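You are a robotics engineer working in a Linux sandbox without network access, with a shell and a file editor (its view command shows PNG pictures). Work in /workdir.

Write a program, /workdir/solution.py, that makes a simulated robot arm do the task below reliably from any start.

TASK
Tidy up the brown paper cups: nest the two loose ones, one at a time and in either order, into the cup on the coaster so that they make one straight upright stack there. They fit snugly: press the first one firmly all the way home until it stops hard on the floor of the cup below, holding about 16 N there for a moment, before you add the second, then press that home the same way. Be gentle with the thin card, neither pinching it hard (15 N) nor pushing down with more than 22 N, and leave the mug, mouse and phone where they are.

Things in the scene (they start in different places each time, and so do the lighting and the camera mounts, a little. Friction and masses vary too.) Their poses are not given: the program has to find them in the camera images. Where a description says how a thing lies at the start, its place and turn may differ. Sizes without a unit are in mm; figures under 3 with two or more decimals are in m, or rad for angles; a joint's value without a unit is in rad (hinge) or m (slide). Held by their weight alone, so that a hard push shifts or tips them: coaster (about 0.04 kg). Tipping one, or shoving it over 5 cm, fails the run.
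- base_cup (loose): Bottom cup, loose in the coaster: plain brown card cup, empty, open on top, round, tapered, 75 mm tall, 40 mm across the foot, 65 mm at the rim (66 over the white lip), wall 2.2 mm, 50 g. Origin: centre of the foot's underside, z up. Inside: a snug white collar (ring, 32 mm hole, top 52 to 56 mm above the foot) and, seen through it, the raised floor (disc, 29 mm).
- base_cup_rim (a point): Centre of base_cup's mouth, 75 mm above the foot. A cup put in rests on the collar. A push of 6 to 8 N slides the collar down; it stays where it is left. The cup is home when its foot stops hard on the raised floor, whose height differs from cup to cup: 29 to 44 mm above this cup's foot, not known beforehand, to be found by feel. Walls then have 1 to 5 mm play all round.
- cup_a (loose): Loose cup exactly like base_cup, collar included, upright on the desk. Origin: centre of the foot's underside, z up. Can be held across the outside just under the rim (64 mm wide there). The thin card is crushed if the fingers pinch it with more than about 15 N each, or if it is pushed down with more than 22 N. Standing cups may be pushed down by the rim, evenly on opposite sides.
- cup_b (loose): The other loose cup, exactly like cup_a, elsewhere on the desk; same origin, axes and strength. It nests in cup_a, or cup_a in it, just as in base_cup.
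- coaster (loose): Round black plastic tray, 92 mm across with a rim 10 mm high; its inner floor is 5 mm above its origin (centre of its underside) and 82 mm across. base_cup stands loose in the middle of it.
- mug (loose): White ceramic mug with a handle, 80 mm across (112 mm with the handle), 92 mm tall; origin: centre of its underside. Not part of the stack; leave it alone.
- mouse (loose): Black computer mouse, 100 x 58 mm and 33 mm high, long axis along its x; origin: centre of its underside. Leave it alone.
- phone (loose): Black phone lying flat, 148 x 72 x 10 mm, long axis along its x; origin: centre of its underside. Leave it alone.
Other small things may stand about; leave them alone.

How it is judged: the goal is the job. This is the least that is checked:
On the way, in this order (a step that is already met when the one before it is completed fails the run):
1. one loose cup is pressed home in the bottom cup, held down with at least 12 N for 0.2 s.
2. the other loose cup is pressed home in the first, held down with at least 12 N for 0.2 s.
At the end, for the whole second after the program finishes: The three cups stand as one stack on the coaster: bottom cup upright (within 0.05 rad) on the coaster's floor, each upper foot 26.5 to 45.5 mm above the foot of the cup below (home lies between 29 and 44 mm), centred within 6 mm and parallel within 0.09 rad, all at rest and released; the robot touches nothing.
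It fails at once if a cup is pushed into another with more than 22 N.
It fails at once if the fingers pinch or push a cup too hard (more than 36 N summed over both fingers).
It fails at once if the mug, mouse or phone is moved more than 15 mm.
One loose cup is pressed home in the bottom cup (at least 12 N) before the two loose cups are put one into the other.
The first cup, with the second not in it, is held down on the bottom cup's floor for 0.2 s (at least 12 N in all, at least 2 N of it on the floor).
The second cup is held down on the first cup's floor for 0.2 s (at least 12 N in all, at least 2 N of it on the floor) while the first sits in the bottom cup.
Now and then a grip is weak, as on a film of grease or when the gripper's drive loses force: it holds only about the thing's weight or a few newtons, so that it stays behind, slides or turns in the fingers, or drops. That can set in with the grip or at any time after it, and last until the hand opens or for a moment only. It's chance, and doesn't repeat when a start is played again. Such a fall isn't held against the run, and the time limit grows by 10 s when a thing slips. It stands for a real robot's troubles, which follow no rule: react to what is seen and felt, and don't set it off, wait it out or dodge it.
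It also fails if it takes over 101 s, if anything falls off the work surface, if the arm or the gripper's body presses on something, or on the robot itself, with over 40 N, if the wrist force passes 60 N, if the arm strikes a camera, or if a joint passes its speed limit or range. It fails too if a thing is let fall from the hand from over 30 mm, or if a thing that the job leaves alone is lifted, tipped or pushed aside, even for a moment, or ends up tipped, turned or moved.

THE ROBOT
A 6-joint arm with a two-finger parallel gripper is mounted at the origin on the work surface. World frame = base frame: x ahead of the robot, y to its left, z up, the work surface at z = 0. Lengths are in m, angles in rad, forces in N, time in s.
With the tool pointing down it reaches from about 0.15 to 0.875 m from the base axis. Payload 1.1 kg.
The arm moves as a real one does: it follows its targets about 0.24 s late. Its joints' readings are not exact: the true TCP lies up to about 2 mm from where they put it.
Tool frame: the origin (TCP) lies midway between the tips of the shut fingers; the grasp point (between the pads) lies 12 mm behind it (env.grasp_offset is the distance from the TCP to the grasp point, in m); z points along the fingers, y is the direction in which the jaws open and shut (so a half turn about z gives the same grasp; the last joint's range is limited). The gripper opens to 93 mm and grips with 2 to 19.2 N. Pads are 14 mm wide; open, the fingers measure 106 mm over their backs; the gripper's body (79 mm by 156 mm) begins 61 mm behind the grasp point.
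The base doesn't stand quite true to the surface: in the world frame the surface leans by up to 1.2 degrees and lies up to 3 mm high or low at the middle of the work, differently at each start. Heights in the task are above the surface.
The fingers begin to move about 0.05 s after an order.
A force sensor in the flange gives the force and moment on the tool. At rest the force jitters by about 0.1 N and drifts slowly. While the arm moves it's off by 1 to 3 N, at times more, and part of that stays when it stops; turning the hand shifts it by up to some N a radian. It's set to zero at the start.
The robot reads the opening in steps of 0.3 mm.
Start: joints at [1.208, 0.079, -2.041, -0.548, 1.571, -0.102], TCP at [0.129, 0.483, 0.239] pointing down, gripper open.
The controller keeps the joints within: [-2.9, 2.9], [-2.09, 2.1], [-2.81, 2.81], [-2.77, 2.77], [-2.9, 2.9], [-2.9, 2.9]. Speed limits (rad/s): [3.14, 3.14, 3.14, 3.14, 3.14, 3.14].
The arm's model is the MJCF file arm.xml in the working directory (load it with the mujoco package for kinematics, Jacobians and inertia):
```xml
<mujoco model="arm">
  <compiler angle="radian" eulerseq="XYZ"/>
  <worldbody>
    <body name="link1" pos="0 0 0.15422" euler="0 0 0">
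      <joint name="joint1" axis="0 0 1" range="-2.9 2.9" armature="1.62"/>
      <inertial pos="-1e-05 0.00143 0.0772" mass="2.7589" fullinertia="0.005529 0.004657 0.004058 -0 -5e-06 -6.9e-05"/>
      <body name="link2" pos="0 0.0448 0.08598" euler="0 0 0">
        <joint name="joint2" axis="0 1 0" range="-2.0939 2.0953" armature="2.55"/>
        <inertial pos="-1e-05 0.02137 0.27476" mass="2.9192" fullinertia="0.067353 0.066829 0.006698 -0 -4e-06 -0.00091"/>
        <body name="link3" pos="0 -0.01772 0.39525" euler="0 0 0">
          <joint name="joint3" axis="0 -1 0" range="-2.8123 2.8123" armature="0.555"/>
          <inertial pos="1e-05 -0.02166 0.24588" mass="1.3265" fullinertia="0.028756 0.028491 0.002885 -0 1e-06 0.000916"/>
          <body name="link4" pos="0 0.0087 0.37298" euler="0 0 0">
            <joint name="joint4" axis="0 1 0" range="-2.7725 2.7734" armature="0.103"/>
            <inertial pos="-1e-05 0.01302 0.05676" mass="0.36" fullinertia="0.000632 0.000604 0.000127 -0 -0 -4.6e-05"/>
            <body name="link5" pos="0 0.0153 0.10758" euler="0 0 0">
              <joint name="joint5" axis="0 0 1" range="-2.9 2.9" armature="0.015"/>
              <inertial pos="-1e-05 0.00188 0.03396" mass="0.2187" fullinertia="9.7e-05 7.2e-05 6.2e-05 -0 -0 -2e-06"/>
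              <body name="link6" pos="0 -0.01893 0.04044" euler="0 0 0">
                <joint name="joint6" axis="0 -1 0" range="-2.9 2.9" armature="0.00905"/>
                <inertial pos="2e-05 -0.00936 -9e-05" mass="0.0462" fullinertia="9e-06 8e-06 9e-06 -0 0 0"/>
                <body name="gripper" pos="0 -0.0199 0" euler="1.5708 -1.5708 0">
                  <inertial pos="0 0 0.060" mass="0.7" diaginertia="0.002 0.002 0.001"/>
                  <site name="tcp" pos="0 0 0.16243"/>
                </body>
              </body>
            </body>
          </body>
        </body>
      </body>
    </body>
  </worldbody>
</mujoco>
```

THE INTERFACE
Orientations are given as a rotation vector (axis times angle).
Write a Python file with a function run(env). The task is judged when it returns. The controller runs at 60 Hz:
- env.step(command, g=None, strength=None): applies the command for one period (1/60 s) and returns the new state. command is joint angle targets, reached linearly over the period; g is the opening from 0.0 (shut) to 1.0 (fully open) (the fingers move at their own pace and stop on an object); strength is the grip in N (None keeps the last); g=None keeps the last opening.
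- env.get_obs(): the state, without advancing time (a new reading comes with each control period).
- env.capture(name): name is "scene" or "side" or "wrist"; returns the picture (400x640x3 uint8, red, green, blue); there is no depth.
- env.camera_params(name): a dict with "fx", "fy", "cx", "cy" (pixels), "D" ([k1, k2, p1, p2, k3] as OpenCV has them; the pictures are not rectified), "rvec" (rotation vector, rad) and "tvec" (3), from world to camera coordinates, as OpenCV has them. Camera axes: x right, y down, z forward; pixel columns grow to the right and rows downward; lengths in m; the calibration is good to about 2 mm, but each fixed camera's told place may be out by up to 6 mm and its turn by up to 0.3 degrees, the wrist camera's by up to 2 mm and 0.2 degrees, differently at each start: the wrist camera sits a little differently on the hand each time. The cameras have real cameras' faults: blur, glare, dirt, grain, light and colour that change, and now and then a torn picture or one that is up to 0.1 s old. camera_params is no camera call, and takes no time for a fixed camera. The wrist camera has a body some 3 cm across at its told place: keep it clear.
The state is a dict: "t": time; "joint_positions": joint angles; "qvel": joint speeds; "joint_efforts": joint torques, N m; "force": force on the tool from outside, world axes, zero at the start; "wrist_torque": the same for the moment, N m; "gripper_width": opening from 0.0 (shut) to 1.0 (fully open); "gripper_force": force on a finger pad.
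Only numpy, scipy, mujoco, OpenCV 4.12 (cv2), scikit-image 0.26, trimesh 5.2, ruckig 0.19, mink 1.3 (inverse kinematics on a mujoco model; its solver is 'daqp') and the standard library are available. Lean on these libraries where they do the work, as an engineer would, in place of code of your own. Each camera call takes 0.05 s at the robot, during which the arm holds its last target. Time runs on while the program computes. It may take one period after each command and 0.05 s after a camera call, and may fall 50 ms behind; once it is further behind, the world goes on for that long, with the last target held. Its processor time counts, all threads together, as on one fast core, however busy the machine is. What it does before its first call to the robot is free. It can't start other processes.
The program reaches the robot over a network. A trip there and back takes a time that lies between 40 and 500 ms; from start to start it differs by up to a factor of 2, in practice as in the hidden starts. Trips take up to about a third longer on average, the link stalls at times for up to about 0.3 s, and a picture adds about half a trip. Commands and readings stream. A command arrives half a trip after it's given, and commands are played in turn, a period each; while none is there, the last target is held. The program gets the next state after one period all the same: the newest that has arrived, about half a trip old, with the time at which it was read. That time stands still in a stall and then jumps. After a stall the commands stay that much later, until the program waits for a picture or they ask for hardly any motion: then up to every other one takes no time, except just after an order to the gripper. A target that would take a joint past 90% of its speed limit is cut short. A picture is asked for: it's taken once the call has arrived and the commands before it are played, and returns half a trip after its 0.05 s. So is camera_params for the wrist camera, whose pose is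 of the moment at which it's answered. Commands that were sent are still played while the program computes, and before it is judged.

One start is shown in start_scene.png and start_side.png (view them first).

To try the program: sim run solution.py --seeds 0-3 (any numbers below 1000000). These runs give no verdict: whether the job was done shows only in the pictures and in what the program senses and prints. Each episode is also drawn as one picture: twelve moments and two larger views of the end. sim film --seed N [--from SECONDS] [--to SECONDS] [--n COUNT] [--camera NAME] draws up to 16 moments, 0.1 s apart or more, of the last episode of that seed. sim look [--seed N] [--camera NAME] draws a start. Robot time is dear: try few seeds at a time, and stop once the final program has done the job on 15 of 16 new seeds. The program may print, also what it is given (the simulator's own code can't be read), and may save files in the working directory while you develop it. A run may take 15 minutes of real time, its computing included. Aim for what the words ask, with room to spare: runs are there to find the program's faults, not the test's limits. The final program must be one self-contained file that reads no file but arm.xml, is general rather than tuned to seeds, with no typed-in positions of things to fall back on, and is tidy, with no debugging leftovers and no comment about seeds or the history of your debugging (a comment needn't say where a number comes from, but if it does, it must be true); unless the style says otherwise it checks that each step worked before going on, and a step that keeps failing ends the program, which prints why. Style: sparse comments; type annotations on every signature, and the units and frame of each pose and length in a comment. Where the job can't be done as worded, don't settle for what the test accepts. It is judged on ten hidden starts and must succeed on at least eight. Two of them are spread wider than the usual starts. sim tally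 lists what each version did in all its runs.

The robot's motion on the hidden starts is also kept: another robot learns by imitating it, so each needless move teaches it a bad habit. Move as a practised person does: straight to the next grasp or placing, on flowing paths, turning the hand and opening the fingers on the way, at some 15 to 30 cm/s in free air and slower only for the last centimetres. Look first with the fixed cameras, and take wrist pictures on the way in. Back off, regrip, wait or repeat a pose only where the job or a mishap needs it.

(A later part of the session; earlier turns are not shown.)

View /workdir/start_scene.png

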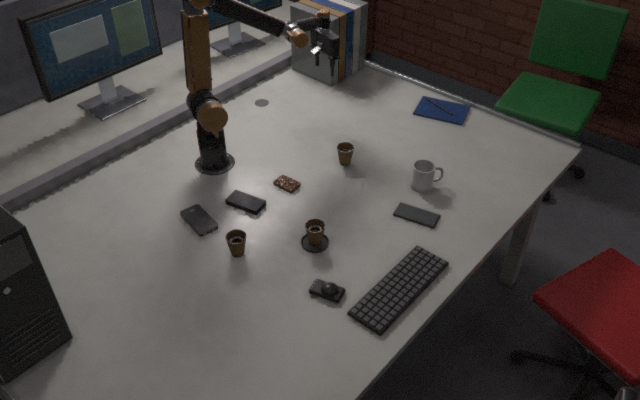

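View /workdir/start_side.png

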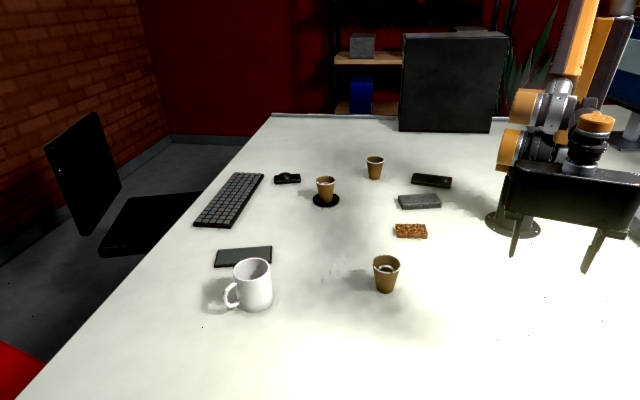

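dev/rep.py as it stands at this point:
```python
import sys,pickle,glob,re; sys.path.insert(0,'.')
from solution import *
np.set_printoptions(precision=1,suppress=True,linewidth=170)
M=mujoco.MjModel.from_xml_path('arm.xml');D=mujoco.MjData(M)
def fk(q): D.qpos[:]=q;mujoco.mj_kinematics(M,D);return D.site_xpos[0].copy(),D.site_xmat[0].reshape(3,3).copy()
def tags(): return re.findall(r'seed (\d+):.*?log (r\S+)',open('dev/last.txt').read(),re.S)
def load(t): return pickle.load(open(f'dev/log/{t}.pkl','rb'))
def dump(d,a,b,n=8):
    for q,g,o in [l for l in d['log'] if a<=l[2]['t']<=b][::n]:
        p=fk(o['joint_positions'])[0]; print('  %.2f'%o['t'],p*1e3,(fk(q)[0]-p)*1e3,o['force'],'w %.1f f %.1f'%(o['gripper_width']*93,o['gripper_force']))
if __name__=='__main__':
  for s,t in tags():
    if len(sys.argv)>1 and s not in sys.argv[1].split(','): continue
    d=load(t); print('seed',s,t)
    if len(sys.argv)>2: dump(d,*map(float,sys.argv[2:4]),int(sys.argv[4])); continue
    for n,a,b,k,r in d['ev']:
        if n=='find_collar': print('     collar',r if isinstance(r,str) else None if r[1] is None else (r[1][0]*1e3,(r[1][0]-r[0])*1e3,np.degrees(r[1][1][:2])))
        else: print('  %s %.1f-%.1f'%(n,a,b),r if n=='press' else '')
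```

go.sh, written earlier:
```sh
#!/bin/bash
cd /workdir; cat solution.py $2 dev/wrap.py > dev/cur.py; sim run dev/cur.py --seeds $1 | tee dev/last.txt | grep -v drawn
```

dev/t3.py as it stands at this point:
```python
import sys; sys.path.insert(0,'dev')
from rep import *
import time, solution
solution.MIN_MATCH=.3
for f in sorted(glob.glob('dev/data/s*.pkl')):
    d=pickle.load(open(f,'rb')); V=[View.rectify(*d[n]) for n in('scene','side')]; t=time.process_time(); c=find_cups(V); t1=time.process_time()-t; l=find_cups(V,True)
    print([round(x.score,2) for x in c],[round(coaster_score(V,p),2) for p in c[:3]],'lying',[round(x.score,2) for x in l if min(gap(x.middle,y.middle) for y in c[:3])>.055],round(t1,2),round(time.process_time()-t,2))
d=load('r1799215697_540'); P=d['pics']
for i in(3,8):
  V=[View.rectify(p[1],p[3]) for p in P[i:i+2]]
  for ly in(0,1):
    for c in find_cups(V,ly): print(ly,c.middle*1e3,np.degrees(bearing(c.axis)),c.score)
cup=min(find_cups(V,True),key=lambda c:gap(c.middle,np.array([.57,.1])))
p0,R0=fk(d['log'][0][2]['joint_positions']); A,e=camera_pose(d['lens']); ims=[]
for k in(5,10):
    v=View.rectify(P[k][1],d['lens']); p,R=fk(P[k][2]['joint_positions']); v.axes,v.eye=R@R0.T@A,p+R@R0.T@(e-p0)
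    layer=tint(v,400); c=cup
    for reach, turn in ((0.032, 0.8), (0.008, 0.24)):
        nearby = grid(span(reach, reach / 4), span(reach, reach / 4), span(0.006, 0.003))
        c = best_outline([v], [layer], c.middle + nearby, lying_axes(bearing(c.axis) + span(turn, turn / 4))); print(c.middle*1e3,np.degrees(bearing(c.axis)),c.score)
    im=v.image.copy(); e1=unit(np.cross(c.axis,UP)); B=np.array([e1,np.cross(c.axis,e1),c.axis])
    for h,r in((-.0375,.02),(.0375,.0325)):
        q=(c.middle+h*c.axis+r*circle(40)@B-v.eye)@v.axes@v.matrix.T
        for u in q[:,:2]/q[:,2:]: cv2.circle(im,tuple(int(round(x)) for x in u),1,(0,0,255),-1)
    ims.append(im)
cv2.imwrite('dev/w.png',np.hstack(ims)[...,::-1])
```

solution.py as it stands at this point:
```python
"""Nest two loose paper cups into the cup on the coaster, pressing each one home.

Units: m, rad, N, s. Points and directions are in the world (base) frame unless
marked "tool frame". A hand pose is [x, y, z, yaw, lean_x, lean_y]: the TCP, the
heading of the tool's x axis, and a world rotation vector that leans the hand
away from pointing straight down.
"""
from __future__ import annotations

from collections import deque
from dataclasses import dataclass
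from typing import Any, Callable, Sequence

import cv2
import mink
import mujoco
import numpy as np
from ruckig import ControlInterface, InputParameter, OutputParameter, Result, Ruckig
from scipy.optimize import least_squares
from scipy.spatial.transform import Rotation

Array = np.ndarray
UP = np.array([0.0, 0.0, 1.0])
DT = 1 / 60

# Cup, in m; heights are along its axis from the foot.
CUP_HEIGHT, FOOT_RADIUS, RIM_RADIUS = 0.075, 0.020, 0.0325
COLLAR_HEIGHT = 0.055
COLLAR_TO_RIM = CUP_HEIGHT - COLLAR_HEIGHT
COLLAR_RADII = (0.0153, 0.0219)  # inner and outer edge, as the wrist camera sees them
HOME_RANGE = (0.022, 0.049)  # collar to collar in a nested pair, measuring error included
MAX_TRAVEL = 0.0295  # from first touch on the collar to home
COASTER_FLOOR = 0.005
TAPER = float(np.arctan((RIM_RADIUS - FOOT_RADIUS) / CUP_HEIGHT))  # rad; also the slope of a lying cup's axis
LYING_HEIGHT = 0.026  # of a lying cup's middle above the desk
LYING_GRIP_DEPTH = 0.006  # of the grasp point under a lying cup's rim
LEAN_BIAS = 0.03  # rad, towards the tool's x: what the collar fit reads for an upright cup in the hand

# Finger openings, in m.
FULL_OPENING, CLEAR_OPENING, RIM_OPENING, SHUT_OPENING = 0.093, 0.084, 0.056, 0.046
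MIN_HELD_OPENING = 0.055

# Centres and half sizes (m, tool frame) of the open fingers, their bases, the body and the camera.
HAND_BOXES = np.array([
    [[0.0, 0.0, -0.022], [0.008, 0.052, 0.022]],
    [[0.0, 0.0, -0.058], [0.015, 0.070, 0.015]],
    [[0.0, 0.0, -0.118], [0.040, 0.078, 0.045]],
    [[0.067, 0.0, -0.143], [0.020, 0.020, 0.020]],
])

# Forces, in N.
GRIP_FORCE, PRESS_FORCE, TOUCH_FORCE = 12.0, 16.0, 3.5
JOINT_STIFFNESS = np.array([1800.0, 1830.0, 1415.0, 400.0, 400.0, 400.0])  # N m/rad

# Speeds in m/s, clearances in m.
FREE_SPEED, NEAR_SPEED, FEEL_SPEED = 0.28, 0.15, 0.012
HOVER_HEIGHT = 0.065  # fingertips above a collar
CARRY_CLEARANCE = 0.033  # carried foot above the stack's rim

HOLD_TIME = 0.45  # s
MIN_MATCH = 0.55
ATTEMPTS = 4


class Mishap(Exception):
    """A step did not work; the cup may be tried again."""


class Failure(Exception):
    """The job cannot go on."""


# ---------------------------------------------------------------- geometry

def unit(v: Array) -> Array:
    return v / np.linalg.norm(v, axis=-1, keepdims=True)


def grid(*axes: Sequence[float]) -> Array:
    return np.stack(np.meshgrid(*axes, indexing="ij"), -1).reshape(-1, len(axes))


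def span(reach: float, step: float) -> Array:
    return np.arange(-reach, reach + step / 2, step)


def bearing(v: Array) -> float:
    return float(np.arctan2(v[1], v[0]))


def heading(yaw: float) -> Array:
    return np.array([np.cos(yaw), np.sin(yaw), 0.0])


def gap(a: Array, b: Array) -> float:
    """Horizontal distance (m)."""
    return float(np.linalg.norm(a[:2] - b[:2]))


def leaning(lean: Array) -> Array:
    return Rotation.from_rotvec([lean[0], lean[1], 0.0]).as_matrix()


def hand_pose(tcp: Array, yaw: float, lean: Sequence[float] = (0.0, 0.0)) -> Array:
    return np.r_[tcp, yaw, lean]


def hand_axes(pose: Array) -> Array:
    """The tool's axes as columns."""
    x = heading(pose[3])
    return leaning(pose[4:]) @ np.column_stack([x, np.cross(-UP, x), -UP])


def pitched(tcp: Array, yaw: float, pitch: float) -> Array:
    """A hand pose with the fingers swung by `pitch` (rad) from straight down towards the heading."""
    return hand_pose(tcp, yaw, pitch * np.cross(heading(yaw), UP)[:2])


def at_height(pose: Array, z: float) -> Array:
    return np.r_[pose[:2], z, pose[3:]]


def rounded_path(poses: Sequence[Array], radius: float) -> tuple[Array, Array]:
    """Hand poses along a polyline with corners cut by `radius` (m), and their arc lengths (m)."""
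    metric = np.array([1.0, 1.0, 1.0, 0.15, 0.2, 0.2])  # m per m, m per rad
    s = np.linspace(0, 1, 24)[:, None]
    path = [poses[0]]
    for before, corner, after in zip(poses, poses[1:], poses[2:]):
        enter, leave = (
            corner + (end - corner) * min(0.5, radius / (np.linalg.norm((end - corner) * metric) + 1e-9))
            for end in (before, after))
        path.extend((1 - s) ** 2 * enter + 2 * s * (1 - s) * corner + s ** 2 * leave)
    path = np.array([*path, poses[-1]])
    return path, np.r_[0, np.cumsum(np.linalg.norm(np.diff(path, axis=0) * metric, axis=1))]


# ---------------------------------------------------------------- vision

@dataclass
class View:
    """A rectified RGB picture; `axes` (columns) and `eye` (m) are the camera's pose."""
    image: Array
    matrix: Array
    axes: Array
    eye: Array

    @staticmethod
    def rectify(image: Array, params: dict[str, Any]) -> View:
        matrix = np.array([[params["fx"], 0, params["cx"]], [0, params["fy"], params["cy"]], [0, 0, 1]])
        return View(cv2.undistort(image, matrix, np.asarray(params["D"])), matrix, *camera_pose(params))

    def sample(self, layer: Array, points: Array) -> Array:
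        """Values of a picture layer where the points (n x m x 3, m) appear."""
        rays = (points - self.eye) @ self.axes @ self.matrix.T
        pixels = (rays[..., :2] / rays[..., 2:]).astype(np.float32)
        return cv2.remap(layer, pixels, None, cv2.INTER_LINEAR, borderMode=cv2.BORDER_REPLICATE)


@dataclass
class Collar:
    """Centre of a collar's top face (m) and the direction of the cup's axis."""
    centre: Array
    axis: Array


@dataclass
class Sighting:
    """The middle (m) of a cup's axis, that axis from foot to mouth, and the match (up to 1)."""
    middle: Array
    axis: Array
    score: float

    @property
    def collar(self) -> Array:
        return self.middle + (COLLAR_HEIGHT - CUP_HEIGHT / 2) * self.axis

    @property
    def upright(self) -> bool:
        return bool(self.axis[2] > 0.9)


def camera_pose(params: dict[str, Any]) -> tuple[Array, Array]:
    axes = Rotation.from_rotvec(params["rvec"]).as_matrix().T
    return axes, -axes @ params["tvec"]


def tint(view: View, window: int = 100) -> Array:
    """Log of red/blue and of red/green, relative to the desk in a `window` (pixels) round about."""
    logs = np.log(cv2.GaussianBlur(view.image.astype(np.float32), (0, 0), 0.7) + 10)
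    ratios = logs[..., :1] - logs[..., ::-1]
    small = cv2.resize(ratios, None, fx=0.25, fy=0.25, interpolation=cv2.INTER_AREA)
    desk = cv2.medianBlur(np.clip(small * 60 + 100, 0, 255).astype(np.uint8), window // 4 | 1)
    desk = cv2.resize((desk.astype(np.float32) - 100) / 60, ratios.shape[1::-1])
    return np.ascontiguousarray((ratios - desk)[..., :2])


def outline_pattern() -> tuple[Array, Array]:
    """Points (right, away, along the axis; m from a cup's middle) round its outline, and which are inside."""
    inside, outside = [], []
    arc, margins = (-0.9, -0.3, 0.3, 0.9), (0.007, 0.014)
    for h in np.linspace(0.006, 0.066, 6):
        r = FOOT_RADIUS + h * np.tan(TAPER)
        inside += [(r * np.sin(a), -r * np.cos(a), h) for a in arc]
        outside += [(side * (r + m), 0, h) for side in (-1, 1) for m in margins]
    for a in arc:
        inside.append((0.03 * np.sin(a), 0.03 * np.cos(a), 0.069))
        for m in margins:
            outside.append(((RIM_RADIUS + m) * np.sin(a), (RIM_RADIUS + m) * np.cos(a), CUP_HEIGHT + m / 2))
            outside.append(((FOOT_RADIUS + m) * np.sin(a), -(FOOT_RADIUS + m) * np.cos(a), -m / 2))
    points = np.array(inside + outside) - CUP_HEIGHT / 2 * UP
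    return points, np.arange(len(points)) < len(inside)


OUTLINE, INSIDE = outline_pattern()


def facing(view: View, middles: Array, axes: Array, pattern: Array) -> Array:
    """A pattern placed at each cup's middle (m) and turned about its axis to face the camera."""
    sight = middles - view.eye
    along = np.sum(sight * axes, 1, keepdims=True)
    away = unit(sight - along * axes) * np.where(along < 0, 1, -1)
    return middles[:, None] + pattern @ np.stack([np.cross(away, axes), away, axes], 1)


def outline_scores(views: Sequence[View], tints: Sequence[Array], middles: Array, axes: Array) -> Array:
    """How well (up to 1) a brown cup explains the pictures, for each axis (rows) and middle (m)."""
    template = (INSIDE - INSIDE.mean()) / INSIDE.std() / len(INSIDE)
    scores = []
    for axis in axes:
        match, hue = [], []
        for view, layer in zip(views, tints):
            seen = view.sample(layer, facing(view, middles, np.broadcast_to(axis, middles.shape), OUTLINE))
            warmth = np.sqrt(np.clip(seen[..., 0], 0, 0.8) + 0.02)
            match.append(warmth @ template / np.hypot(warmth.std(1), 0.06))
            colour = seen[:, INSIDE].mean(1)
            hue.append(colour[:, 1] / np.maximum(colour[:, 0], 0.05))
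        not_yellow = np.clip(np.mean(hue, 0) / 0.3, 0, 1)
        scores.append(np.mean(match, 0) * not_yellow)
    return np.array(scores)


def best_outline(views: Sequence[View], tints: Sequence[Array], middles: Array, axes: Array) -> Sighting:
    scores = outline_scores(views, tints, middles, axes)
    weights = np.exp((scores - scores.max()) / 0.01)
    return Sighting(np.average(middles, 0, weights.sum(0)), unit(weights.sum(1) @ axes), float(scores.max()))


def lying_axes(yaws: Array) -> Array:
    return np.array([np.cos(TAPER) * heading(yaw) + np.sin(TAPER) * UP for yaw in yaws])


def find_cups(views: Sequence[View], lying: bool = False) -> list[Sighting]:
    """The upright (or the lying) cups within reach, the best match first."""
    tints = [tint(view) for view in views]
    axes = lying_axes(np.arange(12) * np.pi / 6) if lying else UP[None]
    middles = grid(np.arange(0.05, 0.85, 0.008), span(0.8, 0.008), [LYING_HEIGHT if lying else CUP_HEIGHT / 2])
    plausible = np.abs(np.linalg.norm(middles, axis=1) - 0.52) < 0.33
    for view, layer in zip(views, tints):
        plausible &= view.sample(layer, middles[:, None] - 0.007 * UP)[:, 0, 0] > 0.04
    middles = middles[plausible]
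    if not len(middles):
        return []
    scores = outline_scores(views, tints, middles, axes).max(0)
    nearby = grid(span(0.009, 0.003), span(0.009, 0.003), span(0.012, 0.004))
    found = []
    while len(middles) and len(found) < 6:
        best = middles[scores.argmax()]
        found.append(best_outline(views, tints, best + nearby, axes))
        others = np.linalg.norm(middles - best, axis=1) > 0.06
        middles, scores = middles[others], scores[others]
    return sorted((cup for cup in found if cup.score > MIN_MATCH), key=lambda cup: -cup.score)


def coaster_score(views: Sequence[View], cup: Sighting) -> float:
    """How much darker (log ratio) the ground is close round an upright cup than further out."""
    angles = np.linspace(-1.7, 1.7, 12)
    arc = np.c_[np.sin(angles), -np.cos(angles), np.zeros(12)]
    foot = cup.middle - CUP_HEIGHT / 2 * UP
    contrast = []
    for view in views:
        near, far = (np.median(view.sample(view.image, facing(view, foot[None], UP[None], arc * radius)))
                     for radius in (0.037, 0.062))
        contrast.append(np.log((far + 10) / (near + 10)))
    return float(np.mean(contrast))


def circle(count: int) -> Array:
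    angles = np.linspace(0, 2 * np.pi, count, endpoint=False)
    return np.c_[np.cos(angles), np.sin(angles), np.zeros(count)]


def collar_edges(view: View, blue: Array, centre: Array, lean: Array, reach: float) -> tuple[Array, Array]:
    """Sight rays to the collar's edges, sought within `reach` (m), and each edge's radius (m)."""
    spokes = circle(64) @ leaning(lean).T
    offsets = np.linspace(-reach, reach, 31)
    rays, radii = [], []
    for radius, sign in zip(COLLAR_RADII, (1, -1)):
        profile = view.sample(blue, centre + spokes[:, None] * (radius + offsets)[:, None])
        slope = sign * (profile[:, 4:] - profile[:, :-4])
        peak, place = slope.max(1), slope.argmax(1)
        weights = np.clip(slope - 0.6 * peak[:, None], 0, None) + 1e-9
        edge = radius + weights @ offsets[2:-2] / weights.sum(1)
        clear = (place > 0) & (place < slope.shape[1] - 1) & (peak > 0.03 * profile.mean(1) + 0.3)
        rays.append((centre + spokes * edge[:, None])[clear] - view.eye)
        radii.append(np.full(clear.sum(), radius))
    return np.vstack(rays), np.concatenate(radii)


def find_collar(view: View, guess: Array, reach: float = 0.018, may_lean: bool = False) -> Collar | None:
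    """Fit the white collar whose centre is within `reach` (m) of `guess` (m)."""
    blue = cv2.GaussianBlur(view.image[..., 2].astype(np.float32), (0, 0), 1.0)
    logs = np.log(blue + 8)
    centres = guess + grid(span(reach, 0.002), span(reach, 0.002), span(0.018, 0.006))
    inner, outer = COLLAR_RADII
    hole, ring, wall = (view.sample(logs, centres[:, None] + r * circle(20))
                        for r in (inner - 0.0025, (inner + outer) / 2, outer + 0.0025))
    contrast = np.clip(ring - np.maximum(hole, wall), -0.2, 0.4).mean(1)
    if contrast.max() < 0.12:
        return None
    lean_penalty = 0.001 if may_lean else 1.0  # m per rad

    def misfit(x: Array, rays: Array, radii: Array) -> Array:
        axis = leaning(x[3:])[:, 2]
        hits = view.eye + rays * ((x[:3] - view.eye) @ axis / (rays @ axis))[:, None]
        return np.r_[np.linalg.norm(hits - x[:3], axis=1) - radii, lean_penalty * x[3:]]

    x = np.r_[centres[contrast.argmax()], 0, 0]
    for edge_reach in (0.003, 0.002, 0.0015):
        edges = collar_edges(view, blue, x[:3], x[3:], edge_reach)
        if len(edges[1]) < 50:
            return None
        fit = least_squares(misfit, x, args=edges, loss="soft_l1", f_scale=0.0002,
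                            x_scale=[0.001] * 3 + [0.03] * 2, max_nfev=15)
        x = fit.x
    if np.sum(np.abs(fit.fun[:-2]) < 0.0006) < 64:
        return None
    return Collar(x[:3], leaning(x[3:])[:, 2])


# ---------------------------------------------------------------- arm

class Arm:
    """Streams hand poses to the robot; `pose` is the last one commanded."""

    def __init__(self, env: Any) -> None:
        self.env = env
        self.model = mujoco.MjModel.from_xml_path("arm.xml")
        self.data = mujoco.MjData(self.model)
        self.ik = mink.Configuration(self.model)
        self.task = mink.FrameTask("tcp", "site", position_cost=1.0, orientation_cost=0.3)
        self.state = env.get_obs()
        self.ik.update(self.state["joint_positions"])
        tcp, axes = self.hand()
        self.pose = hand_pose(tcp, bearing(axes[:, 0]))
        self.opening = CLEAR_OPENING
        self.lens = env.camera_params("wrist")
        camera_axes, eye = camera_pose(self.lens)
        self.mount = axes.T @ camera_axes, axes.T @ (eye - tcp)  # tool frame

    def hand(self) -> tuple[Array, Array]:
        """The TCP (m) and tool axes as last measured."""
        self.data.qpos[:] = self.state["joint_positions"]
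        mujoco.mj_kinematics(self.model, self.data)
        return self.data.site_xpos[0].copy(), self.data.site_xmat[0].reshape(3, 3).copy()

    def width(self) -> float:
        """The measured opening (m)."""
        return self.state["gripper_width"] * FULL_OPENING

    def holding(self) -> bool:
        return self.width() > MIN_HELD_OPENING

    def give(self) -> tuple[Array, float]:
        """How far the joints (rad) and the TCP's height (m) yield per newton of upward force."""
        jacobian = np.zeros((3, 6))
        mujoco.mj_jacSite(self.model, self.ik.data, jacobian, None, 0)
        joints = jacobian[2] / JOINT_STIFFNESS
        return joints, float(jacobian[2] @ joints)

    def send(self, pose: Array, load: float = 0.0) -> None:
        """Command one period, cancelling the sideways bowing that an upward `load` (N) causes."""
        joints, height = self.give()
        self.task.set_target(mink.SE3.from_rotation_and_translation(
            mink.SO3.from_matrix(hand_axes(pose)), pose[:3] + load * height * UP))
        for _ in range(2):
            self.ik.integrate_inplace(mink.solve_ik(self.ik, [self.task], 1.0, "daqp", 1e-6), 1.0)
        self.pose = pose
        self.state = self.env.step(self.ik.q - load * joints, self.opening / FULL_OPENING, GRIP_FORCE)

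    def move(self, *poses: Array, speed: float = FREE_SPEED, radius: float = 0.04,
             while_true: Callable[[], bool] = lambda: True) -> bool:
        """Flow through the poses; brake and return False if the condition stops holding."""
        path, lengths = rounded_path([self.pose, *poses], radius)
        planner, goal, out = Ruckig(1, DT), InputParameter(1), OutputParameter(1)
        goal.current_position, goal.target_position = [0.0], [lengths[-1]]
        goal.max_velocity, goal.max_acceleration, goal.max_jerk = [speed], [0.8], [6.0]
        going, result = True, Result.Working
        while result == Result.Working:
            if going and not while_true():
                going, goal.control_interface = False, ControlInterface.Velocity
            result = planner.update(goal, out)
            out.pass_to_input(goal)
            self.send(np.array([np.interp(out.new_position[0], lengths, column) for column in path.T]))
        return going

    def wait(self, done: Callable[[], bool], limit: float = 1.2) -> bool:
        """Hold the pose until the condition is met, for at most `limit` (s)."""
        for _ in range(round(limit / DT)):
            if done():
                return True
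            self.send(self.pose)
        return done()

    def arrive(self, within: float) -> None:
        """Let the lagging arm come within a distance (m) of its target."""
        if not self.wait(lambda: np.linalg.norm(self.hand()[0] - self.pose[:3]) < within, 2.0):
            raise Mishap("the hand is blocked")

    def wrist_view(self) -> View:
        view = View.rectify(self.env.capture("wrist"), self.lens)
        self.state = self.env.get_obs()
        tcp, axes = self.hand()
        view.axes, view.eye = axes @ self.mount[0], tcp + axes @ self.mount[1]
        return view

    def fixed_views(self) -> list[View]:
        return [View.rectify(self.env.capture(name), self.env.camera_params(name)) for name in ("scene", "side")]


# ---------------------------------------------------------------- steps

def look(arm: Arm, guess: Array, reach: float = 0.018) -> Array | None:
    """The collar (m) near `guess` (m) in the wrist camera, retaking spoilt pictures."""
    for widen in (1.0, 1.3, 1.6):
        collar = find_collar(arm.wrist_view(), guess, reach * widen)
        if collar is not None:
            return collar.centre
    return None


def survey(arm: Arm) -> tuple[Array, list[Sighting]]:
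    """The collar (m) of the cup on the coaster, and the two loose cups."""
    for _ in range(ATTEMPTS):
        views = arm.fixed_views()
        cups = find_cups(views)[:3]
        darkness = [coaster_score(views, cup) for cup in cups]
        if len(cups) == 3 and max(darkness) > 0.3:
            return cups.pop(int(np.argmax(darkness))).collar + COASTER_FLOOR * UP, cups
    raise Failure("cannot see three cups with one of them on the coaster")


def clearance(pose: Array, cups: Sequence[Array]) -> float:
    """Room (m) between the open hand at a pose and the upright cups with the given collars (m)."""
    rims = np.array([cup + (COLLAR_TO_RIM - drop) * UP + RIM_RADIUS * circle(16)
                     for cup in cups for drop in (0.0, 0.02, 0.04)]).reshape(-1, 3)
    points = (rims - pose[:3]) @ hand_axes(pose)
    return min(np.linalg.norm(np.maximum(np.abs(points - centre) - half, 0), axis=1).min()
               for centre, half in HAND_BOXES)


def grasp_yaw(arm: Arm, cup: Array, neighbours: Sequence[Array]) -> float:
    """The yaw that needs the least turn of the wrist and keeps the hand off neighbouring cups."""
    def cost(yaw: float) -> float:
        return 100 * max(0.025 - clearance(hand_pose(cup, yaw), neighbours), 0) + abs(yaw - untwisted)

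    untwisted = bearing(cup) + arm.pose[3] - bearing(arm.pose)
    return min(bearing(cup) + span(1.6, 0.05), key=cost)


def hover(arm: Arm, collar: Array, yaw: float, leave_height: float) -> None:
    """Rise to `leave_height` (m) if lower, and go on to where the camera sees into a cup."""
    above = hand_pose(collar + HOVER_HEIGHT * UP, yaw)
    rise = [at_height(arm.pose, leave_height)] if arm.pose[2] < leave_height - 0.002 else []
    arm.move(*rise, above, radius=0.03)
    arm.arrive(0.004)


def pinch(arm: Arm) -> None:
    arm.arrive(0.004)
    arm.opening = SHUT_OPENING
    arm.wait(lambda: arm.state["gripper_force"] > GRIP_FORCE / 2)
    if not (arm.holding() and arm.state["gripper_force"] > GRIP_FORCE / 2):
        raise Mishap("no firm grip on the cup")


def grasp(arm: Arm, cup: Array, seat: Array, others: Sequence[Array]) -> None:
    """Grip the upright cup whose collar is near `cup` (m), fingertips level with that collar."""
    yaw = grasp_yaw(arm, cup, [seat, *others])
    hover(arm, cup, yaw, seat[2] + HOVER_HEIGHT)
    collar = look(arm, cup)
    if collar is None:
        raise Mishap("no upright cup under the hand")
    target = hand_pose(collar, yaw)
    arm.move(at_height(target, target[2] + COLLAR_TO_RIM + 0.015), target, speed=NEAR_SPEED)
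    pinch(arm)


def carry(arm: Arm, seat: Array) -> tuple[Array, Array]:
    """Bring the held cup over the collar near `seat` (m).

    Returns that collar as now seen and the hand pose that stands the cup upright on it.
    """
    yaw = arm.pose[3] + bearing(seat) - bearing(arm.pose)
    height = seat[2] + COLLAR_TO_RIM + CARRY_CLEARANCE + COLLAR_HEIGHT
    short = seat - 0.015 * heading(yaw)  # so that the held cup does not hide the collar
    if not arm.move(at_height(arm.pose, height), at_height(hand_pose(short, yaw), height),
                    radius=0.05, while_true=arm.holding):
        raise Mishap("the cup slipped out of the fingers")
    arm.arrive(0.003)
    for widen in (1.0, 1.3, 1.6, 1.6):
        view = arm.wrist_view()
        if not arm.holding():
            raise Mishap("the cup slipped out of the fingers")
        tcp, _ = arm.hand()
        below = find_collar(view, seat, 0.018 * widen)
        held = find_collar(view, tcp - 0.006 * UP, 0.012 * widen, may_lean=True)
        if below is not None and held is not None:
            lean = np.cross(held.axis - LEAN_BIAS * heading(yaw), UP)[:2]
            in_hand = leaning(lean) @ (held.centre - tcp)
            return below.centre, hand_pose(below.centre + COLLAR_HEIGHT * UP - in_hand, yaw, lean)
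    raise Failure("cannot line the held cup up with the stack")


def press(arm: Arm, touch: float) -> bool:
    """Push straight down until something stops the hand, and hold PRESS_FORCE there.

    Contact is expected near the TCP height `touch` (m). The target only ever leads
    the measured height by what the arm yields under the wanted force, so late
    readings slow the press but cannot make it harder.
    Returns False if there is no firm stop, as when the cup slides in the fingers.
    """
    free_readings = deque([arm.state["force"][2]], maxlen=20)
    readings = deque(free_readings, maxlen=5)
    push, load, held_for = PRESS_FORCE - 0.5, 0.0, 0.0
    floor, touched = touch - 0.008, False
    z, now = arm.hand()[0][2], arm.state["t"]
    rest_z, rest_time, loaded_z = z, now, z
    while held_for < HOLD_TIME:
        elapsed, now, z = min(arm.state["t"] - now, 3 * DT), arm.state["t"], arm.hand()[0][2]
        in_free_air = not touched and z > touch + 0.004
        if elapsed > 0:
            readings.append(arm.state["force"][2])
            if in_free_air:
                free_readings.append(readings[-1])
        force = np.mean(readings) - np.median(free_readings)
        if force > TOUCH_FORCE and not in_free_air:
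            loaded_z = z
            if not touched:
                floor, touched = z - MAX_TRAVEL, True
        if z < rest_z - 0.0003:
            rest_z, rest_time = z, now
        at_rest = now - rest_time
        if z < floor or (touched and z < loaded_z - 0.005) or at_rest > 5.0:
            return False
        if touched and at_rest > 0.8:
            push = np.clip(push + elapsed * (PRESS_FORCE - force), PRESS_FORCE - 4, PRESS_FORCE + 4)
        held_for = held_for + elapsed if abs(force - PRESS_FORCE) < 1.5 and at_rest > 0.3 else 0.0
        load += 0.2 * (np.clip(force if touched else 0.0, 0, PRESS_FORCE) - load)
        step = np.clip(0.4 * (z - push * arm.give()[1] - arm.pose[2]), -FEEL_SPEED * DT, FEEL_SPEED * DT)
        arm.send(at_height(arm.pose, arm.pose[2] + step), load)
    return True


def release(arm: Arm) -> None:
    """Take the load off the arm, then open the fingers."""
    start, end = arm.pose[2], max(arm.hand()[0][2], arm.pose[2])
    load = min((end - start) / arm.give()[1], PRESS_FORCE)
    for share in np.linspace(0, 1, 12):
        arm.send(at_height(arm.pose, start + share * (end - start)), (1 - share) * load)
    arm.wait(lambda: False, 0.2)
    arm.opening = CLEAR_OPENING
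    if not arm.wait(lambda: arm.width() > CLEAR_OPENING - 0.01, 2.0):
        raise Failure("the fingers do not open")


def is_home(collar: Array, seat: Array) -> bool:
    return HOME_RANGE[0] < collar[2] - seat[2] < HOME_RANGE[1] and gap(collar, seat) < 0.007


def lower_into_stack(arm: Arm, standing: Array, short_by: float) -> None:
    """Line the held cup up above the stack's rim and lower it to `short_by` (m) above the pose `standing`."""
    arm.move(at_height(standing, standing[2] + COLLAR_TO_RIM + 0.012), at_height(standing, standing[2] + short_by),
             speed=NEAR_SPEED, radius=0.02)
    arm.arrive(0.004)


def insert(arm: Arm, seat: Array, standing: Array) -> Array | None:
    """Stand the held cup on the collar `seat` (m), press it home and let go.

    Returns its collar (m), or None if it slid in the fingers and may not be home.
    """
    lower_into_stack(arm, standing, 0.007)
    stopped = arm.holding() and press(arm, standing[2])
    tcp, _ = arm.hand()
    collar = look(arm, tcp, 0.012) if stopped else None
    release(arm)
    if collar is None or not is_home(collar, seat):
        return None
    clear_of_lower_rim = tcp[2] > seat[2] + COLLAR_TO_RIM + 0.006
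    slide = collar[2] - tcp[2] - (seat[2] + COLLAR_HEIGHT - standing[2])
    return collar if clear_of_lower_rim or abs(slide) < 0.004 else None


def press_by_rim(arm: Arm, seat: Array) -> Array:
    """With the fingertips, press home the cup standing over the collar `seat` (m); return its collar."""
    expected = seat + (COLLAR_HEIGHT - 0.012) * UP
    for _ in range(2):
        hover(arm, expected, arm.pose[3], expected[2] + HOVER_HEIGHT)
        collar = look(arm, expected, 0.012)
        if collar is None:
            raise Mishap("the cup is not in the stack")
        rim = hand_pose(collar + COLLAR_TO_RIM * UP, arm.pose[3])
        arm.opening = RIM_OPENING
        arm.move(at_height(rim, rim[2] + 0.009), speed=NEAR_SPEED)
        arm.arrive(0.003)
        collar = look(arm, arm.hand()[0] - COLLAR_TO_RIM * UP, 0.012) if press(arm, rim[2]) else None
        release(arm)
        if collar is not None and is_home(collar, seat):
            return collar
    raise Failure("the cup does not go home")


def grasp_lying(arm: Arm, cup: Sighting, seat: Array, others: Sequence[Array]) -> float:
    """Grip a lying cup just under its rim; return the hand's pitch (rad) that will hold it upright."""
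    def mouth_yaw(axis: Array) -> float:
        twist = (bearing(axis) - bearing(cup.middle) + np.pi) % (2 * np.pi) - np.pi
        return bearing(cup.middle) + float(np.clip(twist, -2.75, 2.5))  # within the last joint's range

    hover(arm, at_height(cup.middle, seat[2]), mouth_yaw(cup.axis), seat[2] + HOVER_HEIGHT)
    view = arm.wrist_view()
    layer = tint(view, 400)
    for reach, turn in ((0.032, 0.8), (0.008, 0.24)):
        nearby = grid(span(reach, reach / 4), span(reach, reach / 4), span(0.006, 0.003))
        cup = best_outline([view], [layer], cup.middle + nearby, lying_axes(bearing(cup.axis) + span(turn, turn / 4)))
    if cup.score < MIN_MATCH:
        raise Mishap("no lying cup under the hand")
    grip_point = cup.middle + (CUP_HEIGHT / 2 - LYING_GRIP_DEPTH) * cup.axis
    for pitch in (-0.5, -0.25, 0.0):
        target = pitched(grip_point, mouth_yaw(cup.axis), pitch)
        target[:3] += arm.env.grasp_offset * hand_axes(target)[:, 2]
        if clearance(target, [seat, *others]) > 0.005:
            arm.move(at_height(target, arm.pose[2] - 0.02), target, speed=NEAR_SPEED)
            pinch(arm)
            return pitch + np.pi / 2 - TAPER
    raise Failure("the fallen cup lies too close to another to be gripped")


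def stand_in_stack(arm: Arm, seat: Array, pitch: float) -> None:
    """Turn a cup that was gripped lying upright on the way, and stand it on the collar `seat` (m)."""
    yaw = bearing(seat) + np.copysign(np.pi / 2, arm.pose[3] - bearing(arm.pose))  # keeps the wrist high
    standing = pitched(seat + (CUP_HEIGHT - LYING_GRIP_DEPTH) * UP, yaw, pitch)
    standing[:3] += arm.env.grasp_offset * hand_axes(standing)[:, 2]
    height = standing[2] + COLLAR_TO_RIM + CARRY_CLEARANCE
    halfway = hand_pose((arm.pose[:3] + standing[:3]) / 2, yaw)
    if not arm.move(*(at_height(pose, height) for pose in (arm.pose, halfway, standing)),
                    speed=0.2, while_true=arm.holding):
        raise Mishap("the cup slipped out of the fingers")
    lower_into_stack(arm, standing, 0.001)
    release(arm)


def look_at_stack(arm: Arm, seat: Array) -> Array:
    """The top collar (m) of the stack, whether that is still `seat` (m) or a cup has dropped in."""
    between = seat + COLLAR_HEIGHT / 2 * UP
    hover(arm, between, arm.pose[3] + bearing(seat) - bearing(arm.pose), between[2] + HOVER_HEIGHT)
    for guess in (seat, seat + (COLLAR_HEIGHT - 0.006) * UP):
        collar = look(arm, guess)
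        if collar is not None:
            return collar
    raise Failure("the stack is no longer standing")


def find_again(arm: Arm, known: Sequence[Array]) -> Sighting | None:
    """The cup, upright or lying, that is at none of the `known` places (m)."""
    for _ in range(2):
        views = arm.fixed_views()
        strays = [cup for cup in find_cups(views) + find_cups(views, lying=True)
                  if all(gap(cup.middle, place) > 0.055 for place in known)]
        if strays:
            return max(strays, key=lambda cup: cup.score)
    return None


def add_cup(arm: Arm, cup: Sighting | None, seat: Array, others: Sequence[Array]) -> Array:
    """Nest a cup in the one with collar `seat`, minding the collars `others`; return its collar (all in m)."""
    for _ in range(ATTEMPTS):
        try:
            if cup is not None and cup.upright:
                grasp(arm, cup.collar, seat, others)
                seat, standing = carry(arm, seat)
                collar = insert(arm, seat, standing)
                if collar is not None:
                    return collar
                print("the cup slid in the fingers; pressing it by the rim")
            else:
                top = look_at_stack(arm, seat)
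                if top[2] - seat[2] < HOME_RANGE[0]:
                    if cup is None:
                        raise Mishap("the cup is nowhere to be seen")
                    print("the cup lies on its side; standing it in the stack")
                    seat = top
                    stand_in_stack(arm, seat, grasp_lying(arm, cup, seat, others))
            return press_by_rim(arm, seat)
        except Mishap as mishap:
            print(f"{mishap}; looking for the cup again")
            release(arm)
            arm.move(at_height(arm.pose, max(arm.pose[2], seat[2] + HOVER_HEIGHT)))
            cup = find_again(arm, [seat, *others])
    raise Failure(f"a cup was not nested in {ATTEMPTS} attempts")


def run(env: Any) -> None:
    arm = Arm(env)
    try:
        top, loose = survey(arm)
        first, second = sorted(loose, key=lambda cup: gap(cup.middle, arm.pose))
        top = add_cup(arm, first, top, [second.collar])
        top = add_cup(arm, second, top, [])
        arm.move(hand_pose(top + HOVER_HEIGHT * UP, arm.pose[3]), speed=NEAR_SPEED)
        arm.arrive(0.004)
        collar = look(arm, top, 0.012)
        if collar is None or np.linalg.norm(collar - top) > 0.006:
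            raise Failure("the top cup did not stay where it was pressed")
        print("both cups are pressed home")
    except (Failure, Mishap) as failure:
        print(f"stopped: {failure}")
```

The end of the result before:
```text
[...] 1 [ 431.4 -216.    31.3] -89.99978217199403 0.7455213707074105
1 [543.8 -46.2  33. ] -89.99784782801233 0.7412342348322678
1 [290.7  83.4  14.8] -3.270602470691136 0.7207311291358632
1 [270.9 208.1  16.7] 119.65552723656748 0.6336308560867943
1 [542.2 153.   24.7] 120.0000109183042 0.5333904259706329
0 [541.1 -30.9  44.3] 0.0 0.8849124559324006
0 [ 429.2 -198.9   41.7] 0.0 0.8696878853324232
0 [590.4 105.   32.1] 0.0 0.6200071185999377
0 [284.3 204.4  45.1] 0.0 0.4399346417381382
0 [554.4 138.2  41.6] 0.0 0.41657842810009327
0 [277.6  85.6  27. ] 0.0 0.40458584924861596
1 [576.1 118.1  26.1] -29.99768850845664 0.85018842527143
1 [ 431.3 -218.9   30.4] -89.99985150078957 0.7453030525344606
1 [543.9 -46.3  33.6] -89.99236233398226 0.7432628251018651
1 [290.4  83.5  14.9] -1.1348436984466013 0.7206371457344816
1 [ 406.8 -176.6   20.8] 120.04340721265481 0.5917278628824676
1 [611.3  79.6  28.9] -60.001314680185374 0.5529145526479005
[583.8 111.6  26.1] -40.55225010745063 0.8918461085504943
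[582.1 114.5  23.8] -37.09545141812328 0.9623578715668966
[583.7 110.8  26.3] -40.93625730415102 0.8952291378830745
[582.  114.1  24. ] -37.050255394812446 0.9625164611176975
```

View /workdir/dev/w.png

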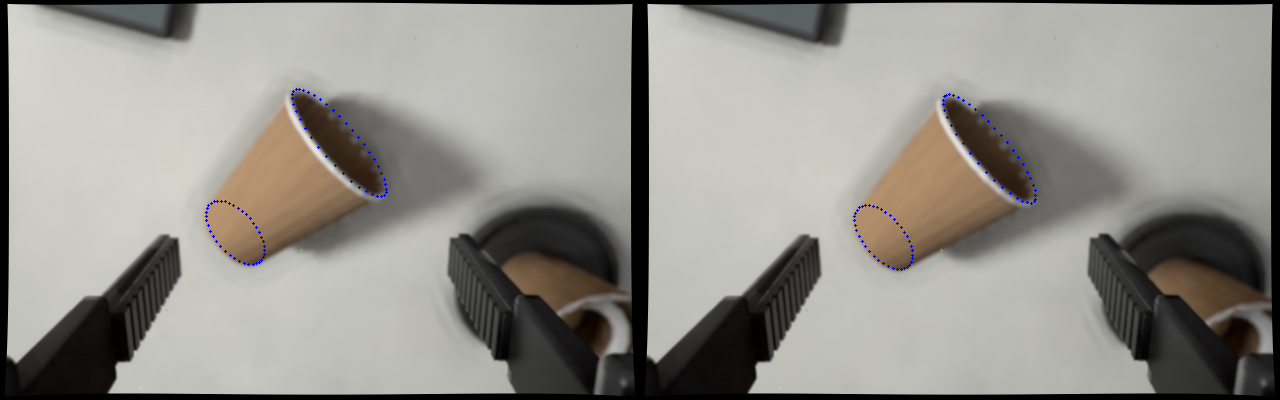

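```bash
cd /workdir; python - <<'E'
s=open('solution.py').read()
def cut(a,b,new):
    global s
    i=s.index(a); j=s.index(b,i) if b else len(s); s=s[:i]+new+s[j:]
def rep(a,b):
    global s
    assert s.count(a)==1,a; s=s.replace(a,b)
rep('''def survey(arm: Arm) -> tuple[Array, list[Sighting]]:
    """The collar (m) of the cup on the coaster, and the two loose cups."""''','''def survey(arm: Arm) -> tuple[Array, list[Sighting], list[View]]:
    """The collar (m) of the cup on the coaster, the two loose cups, and the pictures they were found in."""''')
rep("COASTER_FLOOR * UP, cups\n","COASTER_FLOOR * UP, cups, views\n")
cut('def find_again','    for _ in range(ATTEMPTS):\n        try','''def find_again(arm: Arm, known: Sequence[Array], before: Sequence[View]) -> Sighting | None:
    """The cup, upright or lying, that is at none of the `known` places (m)."""
    def is_clutter(cup: Sighting) -> bool:
        if cup.upright and cup.score > SURE_MATCH:
            return False
        return outline_scores(before, old_tints, cup.middle[None], cup.axis[None]).item() > cup.score - 0.15

    old_tints = [tint(view) for view in before]
    for _ in range(2):
        views = arm.fixed_views()
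        strays = [cup for cup in find_cups(views) + find_cups(views, lying=True)
                  if all(gap(cup.middle, place) > 0.055 for place in known) and not is_clutter(cup)]
        if strays:
            return max(strays, key=lambda cup: cup.score)
    return None


def add_cup(arm: Arm, cup: Sighting | None, seat: Array, others: Sequence[Array], before: Sequence[View]) -> Array:
    """Nest a cup in the one with collar `seat`, minding the collars `others`; return its collar (all in m)."""
''')
rep("find_again(arm, [seat, *others])","find_again(arm, [seat, *others], before)")
rep("top, loose = survey","top, loose, views = survey")
rep("[second.collar])","[second.collar], views)")
rep("top, [])","top, [], views)")
rep("MIN_MATCH = 0.55","MIN_MATCH, SURE_MATCH = 0.55, 0.65")
open('solution.py','w').write(s)
E
cat > dev/kin.py <<'E'
import sys; sys.path.insert(0,'dev')
from rep import *
import solution as S
lens=load('r1799215697_540')['lens']
class Env:
    grasp_offset=.0115
    def __init__(s): s.q=np.array([1.208,0.079,-2.041,-0.548,1.571,-0.102]); s.Q=[]; s.g=1
    def get_obs(s): return dict(t=len(s.Q)/60,joint_positions=s.q,gripper_width=max(s.g,.67),gripper_force=12,force=np.zeros(3))
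    def step(s,q,g,st): s.q=q.copy(); s.g=g; s.Q.append(s.q); return s.get_obs()
    def camera_params(s,n): return lens
S.Arm.wrist_view=lambda s:None; S.tint=lambda *a:None
rng=np.random.default_rng(0)
for i in range(60):
    seat=np.array([rng.uniform(.36,.68),rng.uniform(-.18,.18),rng.choice([.06,.1])]); m=np.array([rng.uniform(.35,.66),seat[1]+rng.choice([-1,1])*rng.uniform(.09,.35),.026])
    cup=Sighting(m,lying_axes([rng.uniform(-np.pi,np.pi)])[0],.9); S.best_outline=lambda *a:cup
    e=Env(); a=Arm(e); msg=''
    try:
        hover(a,seat+.027*UP,bearing(seat),0); p=grasp_lying(a,cup,seat,[]); n=len(e.Q); stand_in_stack(a,seat,p); n2=len(e.Q); hover(a,seat+.043*UP,a.pose[3],seat[2]+.108)
    except Exception as x: msg=repr(x); p=0
    Q=np.array(e.Q); h=[]
    for q in Q[::5]: fk(q); h.append(D.xpos[4:,2].min())
    v=abs(np.diff(Q,axis=0)).max(0)*60
    if msg or v.max()>2 or min(h)<.11: print(i,seat*1e3,m*1e3,round(np.degrees(bearing(cup.axis))),round(p,2),v,abs(Q).max(0),round(min(h),3),len(Q)//60,msg)
E
OMP_NUM_THREADS=1 python dev/kin.py
```

```text
20 [470.2 -25.1 100. ] [524.3 132.2  26. ] -93 1.41 [0.7 0.8 1.  3.1 1.4 2.7] [1.2 0.6 2.4 1.2 1.6 2.6] 0.182 11 
56 [612.6  20.5 100. ] [522.9 -72.7  26. ] 77 1.41 [0.6 0.9 1.2 3.  1.3 2.4] [1.2 0.7 2.2 1.2 2.7 2.7] 0.182 11
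```

```bash
cd /workdir; sed -i 's/np.copysign(np.pi \/ 2, arm.pose/np.copysign(1.8, arm.pose/; s/\[1.0, 1.0, 1.0, 0.15, 0.2, 0.2\]/[1.0, 1.0, 1.0, 0.15, 0.3, 0.3]/' solution.py; sed -i 's/v.max()>2 /v.max()>1.9 /' dev/kin.py; OMP_NUM_THREADS=1 python dev/kin.py; dev/go.sh 4 dev/h_drop.py; python dev/rep.py; sim film --seed 4 --from 9 --to 27 --n 16 --camera side
```

```text
seed 4: stopped at 11.45 s: the program stopped with an error, or used up its computing time (11.45 s, 0.28 s of it while the program computed)
  peaks (forces smoothed over 0.04 s; joint_speed as a share of its limit): {'wrist_N': 2.27, 'joint_speed': 0.36}
  printed:
    Traceback (most recent call last):
      File "/workdir/dev/cur.py", line 766, in run
        try: _run(E)
             ~~~~^^^
      File "/workdir/dev/cur.py", line 723, in run
        top = add_cup(arm, first, top, [second.collar], views)
      File "/workdir/dev/cur.py", line 708, in add_cup
        stand_in_stack(arm, seat, grasp_lying(arm, cup, seat, others))
                                  ~~~~~~~~~~~^^^^^^^^^^^^^^^^^^^^^^^^
      File "/workdir/dev/cur.py", line 759, in w
        r=f(*a,**k); return r
      File "/workdir/dev/cur.py", line 640, in grasp_lying
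        target[:3] += arm.env.grasp_offset * hand_axes(target)[:, 2]
                      ^^^^^^^^^^^^^^^^^^^^
    AttributeError: '_Env' object has no attribute 'grasp_offset'
    the cup slipped out of the fingers; looking for the cup again
    the cup lies on its side; standing it in the stack
    log r1799216067_540
1 run
seed 4 r1799216067_540
  survey 0.1-0.6 
  hover 0.6-3.2 
     collar (array([570. , 367.7,  55.3]), array([ 8.5, -2.5, -1.7]), array([0., 0.]))
  pinch 4.2-4.9 
  grasp 0.6-4.9 
  carry 4.9-7.2 
  release 7.2-7.9 
  find_again 7.9-8.7 
  hover 8.7-9.5 
     collar (array([545.5, -29.7,  63.8]), array([ 4.9, -0.4, -0.7]), array([ 0., -0.]))
  look_at_stack 8.7-9.7 
  hover 9.7-11.2 
  grasp_lying 9.7-11.4 
picture: /workdir/pics/part_1_4.png
```

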